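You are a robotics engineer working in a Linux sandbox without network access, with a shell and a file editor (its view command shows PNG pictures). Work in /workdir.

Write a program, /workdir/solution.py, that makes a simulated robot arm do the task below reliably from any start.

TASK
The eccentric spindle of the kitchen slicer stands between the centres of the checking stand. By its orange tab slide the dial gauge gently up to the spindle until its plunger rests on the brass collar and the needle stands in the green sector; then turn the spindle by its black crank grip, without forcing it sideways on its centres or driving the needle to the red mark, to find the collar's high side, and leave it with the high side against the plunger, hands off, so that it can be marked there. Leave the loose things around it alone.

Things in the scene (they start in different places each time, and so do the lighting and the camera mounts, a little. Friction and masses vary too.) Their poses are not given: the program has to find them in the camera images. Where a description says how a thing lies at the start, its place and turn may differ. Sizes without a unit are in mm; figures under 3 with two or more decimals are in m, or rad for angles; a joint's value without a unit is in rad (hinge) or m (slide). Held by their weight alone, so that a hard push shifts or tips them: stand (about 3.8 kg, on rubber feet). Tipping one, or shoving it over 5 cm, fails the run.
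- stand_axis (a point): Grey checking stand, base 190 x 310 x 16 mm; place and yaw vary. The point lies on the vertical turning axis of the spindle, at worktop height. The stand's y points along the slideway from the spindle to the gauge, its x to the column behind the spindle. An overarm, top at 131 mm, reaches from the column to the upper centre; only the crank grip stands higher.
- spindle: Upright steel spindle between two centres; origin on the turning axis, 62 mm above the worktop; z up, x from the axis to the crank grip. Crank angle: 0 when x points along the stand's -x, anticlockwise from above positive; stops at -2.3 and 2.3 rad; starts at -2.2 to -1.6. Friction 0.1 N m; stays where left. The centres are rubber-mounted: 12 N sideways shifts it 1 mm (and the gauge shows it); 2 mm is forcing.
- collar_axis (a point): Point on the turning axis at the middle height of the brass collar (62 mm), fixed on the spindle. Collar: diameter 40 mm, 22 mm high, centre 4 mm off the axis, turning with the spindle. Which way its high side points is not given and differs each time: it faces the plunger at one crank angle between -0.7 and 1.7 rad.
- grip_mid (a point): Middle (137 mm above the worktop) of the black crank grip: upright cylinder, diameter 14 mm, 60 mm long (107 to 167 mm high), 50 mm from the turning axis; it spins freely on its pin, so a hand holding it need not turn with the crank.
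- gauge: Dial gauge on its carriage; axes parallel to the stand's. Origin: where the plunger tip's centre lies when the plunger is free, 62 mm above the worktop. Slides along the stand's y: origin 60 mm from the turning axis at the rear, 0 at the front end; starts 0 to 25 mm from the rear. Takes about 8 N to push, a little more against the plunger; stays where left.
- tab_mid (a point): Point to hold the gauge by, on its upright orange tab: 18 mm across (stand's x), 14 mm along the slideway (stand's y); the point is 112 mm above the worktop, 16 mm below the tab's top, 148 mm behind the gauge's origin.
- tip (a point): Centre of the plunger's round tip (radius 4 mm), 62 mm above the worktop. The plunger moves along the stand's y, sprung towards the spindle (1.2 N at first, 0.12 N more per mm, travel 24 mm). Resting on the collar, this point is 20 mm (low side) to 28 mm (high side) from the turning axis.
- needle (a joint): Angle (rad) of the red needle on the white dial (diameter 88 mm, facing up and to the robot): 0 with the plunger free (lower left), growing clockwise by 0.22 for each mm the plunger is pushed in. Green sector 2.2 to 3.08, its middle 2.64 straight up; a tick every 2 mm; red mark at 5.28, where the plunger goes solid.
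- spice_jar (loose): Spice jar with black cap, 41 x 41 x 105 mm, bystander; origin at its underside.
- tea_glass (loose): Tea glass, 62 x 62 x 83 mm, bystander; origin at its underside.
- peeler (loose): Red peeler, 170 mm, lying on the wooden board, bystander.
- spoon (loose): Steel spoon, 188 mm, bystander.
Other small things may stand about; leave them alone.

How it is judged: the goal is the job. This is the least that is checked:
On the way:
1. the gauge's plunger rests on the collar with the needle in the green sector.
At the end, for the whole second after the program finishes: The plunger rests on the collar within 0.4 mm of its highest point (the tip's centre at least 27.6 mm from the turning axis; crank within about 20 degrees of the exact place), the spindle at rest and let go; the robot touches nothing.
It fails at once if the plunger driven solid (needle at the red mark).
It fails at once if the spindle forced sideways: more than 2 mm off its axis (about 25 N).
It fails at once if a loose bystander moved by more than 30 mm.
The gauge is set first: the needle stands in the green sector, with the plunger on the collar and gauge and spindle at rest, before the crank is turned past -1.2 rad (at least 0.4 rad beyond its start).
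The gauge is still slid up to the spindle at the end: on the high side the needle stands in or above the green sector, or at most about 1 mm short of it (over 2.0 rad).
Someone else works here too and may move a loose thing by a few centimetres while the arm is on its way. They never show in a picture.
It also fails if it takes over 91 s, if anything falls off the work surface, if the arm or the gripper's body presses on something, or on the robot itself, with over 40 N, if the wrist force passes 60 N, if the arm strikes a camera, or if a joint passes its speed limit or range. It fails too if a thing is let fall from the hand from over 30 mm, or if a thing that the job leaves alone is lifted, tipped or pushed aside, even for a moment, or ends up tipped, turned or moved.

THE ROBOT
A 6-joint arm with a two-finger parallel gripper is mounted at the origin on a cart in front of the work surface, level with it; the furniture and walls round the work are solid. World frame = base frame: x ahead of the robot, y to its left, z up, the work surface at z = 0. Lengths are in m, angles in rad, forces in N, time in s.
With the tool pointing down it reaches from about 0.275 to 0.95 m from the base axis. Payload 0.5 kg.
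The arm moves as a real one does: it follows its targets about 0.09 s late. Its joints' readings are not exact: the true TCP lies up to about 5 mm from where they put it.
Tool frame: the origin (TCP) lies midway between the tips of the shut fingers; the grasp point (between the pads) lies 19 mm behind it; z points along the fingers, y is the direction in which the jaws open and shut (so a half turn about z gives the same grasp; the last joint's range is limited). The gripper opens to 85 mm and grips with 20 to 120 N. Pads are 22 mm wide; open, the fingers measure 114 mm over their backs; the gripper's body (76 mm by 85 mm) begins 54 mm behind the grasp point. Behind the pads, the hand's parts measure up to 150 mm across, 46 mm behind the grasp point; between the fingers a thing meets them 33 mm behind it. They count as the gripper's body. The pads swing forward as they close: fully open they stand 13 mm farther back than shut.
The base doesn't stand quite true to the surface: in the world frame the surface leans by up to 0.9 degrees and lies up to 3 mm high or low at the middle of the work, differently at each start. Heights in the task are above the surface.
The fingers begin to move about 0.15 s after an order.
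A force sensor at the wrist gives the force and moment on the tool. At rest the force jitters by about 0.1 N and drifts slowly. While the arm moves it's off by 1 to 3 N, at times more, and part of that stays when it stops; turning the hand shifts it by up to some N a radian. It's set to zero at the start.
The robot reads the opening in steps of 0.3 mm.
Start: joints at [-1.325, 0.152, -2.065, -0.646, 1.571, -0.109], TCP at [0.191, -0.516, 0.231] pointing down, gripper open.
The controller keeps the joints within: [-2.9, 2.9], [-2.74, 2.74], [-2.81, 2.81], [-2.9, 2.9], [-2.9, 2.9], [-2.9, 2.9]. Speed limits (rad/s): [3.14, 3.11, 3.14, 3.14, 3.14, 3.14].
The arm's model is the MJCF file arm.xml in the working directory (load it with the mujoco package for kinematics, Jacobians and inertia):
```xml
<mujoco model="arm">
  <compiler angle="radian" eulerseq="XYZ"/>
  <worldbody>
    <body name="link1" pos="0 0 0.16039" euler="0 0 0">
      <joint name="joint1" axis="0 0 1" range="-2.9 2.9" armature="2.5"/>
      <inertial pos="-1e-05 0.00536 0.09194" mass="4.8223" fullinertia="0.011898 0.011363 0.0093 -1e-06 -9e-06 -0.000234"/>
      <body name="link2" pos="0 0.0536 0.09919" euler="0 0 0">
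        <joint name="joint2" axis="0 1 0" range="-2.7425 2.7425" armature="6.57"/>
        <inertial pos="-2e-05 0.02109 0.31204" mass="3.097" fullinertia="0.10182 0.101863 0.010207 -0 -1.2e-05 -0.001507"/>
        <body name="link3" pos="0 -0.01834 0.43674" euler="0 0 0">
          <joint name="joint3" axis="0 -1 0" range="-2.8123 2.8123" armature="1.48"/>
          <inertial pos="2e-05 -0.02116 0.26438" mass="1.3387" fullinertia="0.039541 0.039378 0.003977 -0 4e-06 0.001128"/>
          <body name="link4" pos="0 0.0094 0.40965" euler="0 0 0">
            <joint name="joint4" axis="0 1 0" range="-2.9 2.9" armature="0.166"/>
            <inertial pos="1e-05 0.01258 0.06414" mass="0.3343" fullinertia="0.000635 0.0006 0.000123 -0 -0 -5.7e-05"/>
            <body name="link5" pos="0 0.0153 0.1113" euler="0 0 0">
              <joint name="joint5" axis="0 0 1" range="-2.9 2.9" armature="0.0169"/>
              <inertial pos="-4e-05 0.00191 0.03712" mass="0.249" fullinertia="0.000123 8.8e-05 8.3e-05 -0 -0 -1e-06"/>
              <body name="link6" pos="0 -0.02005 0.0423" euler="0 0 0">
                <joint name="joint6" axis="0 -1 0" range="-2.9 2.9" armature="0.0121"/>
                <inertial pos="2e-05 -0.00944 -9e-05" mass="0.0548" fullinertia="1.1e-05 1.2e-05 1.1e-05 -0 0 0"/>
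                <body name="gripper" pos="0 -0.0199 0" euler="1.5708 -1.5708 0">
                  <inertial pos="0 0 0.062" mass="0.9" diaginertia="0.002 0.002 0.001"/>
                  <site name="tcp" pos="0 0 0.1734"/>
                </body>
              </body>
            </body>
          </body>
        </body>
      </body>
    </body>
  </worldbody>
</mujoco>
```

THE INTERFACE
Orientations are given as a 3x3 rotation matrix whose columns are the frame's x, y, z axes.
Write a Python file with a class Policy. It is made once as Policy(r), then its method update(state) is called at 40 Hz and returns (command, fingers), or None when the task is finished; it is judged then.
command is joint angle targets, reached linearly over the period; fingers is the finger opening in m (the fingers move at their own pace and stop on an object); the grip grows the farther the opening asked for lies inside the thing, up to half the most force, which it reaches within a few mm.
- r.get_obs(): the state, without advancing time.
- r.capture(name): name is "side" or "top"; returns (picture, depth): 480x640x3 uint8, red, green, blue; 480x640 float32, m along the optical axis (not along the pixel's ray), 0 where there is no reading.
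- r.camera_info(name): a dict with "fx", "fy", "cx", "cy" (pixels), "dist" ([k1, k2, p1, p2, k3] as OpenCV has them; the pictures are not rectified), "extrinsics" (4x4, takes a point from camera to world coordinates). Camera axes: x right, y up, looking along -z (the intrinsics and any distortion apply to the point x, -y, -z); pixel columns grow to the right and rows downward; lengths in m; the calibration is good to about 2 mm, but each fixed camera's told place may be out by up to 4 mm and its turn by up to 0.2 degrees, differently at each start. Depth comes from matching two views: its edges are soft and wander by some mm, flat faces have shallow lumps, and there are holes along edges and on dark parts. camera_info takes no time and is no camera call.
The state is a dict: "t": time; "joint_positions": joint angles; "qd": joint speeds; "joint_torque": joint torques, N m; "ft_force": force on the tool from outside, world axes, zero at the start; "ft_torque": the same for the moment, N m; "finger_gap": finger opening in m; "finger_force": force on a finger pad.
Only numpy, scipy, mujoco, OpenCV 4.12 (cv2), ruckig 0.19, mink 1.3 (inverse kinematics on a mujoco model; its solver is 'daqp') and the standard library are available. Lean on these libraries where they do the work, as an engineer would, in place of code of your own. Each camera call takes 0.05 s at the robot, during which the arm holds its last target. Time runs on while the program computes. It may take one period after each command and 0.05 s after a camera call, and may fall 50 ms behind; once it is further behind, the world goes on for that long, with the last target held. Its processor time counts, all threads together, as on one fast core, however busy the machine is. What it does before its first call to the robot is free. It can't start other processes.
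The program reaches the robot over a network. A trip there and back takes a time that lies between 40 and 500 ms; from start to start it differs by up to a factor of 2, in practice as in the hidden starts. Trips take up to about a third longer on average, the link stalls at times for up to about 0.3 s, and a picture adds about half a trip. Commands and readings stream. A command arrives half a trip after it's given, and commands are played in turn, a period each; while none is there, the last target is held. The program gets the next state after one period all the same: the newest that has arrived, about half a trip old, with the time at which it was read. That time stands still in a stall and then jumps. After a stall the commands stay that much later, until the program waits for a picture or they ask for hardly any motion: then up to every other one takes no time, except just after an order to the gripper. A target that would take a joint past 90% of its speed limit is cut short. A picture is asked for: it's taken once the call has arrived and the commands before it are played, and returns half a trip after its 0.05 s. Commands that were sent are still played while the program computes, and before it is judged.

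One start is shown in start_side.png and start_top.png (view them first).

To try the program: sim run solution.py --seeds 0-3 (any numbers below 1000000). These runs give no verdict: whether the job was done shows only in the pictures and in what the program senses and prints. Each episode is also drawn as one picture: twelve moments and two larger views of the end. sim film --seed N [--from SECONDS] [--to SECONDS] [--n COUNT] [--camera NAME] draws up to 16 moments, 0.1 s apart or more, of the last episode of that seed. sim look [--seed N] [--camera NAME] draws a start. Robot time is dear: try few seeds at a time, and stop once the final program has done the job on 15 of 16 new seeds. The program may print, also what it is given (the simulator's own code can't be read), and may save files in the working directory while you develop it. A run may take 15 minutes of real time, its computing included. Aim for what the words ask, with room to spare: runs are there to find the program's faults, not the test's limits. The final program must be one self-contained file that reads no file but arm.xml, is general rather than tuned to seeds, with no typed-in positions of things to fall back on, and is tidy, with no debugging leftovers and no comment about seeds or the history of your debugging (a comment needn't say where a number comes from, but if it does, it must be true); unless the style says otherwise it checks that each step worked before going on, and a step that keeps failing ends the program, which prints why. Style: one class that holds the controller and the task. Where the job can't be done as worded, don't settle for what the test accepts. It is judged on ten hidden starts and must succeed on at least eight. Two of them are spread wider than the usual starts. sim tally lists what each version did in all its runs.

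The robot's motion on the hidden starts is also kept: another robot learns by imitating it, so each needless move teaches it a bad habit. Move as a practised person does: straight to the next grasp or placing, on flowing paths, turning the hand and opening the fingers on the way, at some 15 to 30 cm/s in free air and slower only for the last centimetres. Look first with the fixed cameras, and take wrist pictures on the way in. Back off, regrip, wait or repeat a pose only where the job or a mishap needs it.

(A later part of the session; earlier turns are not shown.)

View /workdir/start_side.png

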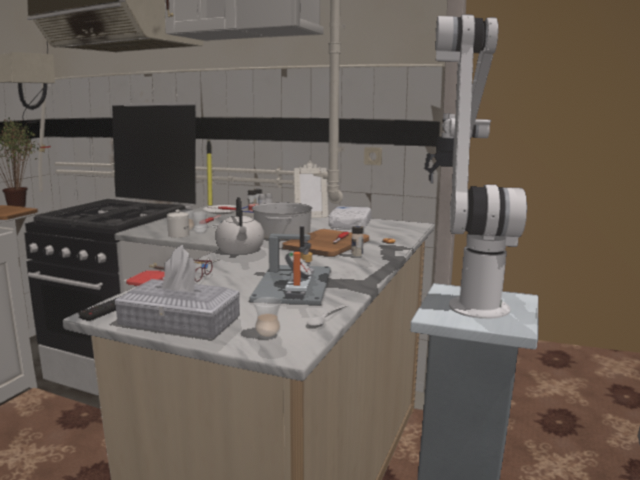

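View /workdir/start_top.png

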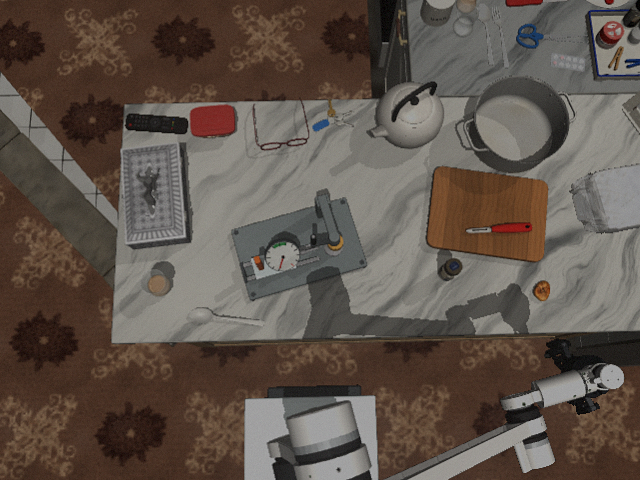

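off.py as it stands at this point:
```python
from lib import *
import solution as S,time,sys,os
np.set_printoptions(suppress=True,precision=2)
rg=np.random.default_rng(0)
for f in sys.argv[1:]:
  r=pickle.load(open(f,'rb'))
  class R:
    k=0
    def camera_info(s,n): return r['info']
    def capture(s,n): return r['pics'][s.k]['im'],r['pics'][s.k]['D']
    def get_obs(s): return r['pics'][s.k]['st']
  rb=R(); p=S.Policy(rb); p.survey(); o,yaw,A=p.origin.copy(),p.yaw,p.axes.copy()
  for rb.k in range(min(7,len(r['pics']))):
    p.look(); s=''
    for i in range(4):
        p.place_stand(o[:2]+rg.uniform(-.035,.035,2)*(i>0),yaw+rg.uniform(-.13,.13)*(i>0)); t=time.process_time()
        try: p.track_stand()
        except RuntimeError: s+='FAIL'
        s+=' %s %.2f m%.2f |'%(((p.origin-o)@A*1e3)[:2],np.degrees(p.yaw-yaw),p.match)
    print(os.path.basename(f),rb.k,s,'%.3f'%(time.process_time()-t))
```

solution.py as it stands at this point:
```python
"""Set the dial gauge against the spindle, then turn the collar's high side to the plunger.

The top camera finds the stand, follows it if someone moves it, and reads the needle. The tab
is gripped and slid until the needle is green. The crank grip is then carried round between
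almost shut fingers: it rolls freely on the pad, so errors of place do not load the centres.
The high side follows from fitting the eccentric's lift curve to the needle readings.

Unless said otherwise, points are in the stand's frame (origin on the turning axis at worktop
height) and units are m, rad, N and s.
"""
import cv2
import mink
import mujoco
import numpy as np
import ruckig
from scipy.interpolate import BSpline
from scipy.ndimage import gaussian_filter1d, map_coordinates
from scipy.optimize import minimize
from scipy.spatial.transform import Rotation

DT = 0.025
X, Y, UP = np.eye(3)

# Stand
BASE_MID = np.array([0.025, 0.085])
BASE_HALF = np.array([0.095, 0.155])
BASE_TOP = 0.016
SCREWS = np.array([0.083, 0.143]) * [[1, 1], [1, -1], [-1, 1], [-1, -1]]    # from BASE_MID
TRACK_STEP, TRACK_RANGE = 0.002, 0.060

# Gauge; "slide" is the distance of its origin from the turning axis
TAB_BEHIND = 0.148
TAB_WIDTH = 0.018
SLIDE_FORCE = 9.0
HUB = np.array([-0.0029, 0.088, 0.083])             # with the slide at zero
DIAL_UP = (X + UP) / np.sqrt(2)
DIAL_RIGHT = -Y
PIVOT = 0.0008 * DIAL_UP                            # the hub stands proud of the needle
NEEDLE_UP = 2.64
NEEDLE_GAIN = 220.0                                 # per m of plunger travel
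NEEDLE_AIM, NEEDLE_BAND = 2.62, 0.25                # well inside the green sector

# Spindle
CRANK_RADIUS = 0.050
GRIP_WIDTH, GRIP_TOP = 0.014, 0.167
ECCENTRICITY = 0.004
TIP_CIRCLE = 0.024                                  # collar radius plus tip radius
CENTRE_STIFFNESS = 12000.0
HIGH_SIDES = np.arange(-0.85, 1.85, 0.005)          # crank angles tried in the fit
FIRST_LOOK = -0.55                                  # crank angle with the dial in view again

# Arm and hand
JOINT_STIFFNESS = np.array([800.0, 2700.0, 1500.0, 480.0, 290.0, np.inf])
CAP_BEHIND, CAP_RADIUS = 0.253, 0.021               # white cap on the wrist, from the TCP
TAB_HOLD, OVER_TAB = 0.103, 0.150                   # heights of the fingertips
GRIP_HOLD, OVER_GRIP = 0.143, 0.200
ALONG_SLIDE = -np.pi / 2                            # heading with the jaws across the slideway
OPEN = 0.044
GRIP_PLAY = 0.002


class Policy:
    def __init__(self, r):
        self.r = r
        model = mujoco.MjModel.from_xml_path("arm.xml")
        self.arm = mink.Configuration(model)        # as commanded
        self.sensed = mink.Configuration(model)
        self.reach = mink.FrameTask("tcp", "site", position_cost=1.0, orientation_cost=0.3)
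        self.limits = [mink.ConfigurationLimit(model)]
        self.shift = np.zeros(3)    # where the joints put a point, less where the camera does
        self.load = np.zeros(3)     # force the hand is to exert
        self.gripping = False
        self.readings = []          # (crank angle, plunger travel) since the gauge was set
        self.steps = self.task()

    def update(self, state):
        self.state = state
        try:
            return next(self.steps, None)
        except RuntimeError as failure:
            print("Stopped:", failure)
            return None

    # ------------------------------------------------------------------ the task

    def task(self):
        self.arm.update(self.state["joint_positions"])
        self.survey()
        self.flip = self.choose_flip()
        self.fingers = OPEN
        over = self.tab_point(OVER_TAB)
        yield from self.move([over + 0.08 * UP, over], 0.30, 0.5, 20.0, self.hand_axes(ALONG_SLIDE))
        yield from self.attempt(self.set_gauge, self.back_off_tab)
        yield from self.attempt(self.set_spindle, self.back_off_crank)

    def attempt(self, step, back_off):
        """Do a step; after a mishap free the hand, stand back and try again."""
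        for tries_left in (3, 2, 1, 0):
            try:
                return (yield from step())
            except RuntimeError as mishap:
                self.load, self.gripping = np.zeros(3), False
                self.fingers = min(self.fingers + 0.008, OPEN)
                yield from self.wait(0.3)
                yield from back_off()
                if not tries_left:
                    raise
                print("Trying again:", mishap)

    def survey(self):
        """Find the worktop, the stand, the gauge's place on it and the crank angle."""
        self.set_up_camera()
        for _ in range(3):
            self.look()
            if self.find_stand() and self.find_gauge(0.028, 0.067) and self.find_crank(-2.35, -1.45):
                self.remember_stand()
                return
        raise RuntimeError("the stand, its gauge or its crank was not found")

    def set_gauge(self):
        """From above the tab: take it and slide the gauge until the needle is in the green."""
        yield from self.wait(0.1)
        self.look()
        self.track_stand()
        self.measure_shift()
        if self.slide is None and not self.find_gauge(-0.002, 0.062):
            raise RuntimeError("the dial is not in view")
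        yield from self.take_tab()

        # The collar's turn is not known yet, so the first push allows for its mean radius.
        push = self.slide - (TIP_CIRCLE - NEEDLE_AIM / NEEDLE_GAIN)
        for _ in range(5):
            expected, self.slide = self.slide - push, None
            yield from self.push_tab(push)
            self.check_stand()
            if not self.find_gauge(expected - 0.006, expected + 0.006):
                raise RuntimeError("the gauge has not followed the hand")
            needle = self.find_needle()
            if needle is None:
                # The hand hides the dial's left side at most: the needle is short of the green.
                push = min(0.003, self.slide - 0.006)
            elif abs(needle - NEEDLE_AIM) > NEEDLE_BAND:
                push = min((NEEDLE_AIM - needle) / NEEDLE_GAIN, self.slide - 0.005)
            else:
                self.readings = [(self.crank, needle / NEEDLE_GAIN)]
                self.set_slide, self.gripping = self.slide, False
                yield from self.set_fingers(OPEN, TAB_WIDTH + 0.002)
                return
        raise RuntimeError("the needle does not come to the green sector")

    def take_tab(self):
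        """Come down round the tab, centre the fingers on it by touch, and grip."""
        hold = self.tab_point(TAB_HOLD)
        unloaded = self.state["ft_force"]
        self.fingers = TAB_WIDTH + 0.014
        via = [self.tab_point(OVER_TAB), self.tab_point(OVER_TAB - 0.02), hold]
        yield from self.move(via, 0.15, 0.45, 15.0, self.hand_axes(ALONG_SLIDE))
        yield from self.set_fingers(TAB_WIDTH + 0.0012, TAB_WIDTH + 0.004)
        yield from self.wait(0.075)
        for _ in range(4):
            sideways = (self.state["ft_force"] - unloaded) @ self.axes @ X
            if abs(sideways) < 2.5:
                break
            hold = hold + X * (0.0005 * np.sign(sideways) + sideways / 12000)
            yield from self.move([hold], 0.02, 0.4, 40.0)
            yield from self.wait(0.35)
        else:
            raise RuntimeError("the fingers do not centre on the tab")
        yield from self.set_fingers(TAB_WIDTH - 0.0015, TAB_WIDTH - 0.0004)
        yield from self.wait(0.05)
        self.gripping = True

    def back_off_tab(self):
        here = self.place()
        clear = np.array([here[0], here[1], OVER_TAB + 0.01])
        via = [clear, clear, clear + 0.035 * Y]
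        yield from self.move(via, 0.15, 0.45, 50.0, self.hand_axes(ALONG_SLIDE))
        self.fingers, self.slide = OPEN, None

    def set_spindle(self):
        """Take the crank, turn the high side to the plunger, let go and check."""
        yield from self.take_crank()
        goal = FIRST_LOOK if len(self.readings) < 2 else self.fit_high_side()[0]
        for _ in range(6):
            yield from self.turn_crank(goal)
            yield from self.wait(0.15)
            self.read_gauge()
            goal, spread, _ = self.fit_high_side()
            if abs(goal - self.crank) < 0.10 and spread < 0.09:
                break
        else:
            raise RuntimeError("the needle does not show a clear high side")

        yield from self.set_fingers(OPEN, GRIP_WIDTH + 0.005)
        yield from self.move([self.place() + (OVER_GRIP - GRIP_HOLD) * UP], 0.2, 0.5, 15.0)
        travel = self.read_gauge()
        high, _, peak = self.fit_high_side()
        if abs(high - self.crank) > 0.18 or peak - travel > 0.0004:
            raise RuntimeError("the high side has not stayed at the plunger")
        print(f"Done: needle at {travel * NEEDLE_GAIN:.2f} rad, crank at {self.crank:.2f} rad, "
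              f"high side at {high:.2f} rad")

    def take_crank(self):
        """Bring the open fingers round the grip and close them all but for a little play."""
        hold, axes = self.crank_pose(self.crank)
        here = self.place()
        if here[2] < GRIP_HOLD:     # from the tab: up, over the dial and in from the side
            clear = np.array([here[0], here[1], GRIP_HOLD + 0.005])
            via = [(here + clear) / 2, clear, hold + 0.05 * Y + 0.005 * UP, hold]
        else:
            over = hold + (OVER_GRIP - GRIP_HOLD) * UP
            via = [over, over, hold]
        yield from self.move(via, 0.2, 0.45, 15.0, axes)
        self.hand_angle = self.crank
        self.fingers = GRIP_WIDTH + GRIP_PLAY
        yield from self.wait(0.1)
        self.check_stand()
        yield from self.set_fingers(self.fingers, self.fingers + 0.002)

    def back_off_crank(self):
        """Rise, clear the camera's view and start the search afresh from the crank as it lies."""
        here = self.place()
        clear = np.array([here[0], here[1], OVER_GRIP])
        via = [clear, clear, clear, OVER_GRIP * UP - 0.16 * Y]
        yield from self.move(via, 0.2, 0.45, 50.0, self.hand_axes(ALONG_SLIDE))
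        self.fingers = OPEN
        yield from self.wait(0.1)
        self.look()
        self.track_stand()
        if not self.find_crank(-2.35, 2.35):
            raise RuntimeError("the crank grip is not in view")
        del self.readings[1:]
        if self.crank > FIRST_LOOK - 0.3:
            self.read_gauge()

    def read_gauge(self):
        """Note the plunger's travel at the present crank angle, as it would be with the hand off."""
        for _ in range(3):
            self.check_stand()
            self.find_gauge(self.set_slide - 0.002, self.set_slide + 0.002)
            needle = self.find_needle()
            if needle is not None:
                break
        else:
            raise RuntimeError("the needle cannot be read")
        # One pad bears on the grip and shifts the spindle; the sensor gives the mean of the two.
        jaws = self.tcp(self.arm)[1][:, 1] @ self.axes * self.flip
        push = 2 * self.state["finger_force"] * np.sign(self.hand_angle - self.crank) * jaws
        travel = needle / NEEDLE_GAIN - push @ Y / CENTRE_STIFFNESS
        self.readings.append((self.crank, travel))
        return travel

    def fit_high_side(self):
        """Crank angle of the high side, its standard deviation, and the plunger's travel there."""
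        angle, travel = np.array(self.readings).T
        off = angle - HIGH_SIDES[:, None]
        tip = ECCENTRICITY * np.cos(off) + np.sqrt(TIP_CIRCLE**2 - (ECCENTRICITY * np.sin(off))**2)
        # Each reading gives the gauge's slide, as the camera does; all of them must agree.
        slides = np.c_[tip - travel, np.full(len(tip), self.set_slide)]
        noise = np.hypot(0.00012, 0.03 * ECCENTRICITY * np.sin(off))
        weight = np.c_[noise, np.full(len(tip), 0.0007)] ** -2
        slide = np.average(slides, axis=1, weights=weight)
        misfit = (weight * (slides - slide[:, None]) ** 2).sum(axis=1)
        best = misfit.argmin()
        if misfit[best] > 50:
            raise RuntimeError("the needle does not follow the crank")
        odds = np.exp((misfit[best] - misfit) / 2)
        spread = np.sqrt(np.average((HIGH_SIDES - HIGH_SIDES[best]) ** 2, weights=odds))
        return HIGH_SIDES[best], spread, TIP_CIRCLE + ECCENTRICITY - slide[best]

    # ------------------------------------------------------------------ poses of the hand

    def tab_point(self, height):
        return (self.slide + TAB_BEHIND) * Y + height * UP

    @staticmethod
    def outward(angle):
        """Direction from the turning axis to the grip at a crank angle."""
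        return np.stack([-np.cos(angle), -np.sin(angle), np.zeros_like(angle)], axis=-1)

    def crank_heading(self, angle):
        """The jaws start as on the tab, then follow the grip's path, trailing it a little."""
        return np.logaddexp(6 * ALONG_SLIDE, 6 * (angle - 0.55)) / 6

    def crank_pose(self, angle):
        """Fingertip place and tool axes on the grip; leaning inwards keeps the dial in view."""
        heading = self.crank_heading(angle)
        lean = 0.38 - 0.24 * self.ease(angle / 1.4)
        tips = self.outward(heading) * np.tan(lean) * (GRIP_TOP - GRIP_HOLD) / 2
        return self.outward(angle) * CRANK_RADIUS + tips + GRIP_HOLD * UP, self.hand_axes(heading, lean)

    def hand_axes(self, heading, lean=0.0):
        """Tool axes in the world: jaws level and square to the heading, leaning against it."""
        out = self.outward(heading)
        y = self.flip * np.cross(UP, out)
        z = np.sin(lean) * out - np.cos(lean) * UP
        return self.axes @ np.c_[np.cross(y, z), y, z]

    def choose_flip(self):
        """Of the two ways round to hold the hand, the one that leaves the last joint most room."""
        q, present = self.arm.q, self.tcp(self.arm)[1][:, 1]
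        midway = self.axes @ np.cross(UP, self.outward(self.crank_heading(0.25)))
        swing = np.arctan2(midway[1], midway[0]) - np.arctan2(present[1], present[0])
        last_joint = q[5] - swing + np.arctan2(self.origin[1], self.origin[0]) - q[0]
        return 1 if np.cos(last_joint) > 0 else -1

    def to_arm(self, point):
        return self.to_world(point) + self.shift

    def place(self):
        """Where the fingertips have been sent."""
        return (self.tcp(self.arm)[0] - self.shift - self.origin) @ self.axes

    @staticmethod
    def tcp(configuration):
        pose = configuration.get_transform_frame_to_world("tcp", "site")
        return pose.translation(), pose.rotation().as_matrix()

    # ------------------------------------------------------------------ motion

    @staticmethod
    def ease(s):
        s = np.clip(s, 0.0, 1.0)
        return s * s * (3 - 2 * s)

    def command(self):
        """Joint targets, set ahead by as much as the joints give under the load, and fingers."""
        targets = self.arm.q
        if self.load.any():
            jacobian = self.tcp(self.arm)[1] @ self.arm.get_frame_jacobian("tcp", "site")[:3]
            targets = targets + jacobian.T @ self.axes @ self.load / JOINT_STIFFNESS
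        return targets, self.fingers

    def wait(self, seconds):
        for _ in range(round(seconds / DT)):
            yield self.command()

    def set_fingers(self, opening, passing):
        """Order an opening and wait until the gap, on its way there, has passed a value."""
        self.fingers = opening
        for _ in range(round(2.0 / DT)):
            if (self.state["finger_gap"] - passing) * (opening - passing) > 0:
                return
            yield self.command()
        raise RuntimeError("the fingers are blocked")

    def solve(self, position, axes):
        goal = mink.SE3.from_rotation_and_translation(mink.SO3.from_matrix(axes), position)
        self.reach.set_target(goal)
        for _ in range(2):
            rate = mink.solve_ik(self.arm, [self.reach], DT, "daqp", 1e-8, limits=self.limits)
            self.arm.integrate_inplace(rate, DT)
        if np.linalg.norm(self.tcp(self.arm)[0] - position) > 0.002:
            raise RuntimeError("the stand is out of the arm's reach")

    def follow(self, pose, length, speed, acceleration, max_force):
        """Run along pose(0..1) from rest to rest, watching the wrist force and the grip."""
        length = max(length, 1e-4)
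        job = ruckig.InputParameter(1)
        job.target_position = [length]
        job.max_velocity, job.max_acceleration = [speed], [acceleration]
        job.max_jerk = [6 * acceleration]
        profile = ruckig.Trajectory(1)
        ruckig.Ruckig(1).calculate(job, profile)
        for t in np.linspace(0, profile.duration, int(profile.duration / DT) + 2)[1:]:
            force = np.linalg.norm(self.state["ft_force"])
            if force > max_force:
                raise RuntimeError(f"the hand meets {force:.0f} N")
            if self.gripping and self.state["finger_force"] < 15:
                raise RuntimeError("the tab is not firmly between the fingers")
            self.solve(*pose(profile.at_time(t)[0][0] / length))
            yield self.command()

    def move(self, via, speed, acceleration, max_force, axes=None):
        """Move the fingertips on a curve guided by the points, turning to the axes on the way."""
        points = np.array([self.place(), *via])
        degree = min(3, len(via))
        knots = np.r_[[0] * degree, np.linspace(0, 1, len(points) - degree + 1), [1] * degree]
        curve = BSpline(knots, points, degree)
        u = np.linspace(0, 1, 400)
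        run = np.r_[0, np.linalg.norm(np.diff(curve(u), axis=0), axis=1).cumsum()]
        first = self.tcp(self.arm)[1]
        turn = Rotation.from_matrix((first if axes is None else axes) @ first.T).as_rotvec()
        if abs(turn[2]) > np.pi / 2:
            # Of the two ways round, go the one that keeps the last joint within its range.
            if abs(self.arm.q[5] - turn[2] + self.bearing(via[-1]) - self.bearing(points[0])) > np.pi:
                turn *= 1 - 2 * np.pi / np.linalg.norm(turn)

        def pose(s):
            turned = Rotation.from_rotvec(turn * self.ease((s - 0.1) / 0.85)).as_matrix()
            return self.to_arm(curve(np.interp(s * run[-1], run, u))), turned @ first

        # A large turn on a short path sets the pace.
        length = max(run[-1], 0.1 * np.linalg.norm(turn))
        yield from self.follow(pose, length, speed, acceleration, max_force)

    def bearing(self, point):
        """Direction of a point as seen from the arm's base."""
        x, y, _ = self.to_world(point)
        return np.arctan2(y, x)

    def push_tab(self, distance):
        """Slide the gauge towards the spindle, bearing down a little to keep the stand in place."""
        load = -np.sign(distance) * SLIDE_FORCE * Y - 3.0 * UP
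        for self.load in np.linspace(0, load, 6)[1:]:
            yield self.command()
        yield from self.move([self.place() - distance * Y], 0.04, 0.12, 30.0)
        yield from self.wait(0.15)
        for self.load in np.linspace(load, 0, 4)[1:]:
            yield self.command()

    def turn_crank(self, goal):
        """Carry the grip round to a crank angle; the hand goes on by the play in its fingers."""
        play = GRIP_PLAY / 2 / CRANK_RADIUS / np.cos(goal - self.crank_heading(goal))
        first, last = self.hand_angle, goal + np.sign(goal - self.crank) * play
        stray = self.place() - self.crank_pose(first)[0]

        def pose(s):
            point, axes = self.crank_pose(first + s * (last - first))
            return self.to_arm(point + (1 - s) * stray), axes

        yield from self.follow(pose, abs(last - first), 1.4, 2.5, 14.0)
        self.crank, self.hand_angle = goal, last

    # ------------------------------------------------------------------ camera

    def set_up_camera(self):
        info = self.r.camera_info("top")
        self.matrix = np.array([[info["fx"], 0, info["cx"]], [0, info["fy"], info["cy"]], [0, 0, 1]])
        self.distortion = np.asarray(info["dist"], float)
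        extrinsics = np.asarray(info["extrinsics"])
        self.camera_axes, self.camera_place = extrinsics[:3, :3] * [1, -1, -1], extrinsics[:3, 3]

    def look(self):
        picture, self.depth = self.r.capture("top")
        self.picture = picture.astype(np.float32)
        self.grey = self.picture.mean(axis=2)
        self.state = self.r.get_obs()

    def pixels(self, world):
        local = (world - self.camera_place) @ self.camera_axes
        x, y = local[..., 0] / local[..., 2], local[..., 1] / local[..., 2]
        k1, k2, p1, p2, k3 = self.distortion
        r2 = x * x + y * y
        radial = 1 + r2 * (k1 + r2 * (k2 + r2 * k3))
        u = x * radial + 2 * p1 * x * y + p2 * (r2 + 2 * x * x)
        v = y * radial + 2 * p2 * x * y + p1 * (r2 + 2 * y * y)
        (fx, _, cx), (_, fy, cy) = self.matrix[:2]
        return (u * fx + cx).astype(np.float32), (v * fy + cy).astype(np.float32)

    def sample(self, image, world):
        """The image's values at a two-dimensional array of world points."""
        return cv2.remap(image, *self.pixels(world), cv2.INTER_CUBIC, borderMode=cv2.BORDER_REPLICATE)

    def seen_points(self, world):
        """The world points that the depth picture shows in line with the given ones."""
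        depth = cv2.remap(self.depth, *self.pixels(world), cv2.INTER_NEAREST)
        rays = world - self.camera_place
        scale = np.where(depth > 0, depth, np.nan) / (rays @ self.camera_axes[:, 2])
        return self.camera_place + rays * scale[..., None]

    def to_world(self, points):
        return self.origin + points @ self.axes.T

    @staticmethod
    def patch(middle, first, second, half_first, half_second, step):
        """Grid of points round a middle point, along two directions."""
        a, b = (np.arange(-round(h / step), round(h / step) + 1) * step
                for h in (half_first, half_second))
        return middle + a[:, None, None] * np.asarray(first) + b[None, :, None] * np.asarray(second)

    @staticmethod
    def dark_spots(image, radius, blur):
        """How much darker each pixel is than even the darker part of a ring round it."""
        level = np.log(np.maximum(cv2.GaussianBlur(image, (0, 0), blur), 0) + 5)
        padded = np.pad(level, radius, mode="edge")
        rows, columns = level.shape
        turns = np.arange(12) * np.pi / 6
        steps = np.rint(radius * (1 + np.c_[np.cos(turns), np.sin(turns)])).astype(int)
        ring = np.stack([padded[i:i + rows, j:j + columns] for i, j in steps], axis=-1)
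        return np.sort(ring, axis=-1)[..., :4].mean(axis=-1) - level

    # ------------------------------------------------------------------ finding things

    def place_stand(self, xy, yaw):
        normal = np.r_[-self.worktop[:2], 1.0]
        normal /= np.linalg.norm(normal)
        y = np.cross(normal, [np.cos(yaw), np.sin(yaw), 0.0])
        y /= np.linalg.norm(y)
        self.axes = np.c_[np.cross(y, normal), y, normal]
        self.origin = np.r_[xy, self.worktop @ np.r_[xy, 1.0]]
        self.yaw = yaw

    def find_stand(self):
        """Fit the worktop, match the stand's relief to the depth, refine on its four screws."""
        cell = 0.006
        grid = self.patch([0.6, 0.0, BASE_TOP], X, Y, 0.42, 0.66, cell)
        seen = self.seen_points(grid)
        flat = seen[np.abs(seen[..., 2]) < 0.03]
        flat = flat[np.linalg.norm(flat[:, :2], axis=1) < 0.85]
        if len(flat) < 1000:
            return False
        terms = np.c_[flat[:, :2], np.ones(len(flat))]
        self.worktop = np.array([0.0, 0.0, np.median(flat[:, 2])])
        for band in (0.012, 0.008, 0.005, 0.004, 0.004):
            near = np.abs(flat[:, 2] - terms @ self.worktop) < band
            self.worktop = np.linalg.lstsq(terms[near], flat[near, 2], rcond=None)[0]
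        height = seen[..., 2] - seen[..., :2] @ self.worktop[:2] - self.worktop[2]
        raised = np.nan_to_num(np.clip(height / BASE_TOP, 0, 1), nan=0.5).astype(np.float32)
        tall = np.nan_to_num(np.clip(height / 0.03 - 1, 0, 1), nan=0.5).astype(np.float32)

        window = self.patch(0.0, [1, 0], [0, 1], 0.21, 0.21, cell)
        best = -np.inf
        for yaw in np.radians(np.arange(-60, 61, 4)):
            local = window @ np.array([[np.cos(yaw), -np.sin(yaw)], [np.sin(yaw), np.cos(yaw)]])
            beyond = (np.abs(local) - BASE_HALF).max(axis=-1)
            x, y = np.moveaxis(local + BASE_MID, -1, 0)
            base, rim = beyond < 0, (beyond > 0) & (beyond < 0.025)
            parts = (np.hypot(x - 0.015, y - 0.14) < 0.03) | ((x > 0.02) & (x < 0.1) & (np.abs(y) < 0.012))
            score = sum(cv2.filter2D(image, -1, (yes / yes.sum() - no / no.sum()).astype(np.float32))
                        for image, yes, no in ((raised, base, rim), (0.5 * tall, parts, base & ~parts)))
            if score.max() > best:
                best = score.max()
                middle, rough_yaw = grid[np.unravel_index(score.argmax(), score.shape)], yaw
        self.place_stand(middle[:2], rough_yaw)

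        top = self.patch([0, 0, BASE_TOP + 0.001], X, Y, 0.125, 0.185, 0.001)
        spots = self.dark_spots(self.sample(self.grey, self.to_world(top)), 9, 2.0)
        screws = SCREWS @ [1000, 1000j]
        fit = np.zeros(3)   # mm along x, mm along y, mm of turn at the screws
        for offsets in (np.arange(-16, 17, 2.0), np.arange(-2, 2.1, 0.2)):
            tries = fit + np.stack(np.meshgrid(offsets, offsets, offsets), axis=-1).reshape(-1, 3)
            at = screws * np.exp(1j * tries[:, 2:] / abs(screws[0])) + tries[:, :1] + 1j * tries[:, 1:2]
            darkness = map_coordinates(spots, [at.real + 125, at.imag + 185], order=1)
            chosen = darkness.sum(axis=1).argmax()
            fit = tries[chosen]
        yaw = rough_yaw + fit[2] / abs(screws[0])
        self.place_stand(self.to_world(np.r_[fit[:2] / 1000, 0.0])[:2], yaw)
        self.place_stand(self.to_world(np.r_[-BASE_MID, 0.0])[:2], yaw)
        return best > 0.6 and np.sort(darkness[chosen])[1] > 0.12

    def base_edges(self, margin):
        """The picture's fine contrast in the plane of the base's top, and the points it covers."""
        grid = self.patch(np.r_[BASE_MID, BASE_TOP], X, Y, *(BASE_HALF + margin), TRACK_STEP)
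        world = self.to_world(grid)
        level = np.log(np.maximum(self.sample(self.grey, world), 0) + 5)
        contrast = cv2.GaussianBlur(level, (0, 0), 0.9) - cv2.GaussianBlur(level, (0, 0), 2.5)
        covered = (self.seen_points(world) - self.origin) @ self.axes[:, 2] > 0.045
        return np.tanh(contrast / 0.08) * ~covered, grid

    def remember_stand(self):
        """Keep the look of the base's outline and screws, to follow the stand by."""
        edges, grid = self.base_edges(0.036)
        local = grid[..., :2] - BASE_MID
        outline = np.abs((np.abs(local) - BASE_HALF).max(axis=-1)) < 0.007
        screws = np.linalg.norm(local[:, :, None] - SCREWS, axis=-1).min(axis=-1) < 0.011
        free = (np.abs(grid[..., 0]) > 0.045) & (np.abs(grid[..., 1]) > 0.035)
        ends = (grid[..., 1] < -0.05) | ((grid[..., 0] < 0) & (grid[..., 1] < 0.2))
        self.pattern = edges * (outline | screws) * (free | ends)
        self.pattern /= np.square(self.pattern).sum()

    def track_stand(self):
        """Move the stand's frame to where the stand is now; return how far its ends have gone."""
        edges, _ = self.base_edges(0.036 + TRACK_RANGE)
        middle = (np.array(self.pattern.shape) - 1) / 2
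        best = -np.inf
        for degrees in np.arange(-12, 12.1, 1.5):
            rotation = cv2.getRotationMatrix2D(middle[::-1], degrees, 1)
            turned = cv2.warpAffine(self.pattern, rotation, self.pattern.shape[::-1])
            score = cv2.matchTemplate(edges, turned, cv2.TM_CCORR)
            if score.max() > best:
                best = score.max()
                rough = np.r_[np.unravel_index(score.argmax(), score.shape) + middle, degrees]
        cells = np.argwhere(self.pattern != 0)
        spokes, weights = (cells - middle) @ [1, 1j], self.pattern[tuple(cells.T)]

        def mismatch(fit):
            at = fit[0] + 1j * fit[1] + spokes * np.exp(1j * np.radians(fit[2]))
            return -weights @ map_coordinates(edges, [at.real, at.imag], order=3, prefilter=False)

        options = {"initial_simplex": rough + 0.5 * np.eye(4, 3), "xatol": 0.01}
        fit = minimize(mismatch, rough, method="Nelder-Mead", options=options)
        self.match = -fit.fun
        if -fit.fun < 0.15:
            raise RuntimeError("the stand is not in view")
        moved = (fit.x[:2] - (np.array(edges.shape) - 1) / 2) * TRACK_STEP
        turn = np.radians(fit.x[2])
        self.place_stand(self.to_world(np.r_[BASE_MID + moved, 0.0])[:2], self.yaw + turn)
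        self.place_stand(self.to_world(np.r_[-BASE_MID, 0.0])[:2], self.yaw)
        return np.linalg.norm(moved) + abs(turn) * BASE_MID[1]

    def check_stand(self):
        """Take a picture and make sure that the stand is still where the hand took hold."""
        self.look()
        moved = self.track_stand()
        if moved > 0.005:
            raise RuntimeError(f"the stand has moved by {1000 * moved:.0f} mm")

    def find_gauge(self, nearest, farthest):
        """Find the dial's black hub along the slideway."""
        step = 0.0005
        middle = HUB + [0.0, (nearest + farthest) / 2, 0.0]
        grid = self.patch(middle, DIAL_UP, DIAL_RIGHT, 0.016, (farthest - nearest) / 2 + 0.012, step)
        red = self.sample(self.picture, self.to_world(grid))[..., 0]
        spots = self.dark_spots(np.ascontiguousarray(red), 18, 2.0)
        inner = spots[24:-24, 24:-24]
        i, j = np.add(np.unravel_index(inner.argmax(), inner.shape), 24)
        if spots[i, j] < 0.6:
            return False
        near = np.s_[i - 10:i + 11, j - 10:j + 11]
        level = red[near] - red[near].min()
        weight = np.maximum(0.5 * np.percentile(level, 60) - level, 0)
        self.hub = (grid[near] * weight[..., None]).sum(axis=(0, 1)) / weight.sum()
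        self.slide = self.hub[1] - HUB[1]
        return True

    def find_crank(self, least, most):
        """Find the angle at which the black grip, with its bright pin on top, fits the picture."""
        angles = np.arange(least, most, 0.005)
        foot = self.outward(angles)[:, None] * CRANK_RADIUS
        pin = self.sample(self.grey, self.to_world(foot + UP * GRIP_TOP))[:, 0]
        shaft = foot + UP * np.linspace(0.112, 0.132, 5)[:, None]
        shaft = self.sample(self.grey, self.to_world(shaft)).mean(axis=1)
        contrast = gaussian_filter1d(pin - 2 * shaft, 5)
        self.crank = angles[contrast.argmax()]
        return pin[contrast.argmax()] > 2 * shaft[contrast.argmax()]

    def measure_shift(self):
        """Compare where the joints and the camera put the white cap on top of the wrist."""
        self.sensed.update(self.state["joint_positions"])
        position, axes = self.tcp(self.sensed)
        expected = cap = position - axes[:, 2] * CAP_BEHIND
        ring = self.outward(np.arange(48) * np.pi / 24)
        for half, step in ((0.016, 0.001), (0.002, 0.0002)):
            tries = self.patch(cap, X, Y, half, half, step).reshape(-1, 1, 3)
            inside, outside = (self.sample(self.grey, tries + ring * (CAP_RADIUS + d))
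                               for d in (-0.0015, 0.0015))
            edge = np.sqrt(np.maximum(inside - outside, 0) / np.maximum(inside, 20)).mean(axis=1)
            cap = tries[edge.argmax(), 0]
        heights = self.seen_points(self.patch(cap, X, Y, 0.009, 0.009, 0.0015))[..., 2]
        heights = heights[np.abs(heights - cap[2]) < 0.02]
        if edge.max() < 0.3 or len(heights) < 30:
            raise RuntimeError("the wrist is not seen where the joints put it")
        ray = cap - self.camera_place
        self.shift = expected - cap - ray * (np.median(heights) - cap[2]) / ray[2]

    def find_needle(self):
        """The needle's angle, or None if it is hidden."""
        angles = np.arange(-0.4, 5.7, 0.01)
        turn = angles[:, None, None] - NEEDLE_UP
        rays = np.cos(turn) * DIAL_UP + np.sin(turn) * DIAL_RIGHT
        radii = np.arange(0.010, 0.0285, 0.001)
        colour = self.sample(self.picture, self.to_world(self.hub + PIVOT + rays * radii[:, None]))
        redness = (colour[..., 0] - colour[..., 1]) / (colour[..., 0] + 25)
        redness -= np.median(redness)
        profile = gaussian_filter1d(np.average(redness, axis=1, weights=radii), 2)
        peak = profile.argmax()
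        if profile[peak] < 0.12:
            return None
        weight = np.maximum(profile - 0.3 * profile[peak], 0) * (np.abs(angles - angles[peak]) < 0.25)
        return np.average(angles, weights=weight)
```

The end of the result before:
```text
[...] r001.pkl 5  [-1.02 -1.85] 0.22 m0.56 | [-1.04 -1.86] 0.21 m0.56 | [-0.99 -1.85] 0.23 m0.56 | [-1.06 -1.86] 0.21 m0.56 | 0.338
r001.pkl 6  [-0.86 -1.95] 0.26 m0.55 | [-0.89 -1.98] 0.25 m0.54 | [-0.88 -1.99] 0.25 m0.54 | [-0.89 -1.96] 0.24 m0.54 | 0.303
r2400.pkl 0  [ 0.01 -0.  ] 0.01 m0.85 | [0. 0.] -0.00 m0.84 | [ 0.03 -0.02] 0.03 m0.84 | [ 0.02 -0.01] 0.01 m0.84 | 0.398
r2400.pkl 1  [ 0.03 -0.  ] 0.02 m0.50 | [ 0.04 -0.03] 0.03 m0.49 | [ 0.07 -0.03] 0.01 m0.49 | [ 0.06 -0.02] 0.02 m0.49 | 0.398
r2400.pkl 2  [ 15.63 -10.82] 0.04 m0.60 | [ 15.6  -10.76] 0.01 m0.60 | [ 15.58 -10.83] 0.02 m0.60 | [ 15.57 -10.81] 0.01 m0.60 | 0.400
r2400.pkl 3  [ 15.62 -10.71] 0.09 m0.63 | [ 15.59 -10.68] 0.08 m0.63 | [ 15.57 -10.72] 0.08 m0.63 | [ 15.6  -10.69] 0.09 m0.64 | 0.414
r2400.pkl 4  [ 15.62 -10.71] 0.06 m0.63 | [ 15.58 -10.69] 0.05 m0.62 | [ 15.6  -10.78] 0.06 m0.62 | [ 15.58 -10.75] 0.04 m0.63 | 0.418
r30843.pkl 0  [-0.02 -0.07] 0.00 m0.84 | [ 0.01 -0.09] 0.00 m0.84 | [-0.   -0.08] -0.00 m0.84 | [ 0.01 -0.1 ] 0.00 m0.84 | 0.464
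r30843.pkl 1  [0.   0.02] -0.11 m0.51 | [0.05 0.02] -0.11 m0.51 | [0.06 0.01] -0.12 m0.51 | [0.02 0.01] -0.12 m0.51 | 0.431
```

```bash
cd /workdir; python - <<'E'
s=open('solution.py').read()
a=s.index("        if abs(turn[2]) > np.pi / 2:"); b=s.index("\n        def pose(s):\n            turned")
s=s[:a]+s[b:]
a=s.index("    def bearing"); b=s.index("    def push_tab")
s=s[:a]+s[b:]
s=s.replace("        self.r = r\n","        self.r = r\n        cv2.setNumThreads(1)\n")
open('solution.py','w').write(s)
E
OMP_NUM_THREADS=1 OPENBLAS_NUM_THREADS=1 python -m cProfile -s tottime off.py data/r30843.pkl | head -24;  python off.py data/r30843.pkl
```

```text
r30843.pkl 0  [-0.02 -0.07] 0.00 m0.84 | [-0.01 -0.07] -0.01 m0.84 | [-0.   -0.09] -0.01 m0.84 | [ 0.   -0.09] 0.00 m0.84 | 0.076
r30843.pkl 1  [0.   0.02] -0.11 m0.51 | [0.04 0.01] -0.10 m0.51 | [0.02 0.03] -0.12 m0.51 | [0.01 0.03] -0.15 m0.51 | 0.069
         668901 function calls (651019 primitive calls) in 1.846 seconds

   Ordered by: internal time

   ncalls  tottime  percall  cumtime  percall filename:lineno(function)
      136    0.271    0.002    0.271    0.002 {matchTemplate}
       62    0.177    0.003    0.177    0.003 {filter2D}
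      445    0.139    0.000    0.139    0.000 {built-in method scipy.ndimage._nd_image.geometric_transform}
      606    0.077    0.000    0.077    0.000 {built-in method marshal.loads}
  110/107    0.076    0.001    0.080    0.001 {built-in method _imp.create_dynamic}
   110/91    0.067    0.001    0.138    0.002 {built-in method _imp.exec_dynamic}
      929    0.050    0.000    0.050    0.000 {method 'reduce' of 'numpy.ufunc' objects}
       23    0.044    0.002    0.045    0.002 solution.py:432(pixels)
      136    0.025    0.000    0.025    0.000 {warpAffine}
     1133    0.025    0.000    0.025    0.000 {built-in method _io.open_code}
     3146    0.024    0.000    0.024    0.000 {built-in method posix.stat}
     1131    0.023    0.000    0.023    0.000 {method 'read' of '_io.BufferedReader' objects}
        1    0.019    0.019    0.269    0.269 solution.py:486(find_stand)
  824/786    0.016    0.000    0.051    0.000 {built-in method builtins.__build_class__}
       31    0.015    0.000    0.015    0.000 solution.py:454(to_world)
       44    0.015    0.000    0.015    0.000 {built-in method builtins.compile}
       13    0.014    0.001    0.015    0.001 solution.py:457(patch)
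r30843.pkl 0  [-0.02 -0.07] 0.00 m0.84 | [-0.01 -0.07] -0.01 m0.84 | [-0.   -0.09] -0.01 m0.84 | [ 0.   -0.09] 0.00 m0.84 | 0.321
r30843.pkl 1  [0.   0.02] -0.11 m0.51 | [0.04 0.01] -0.10 m0.51 | [0.02 0.03] -0.12 m0.51 | [0.01 0.03] -0.15 m0.51 | 0.285
```

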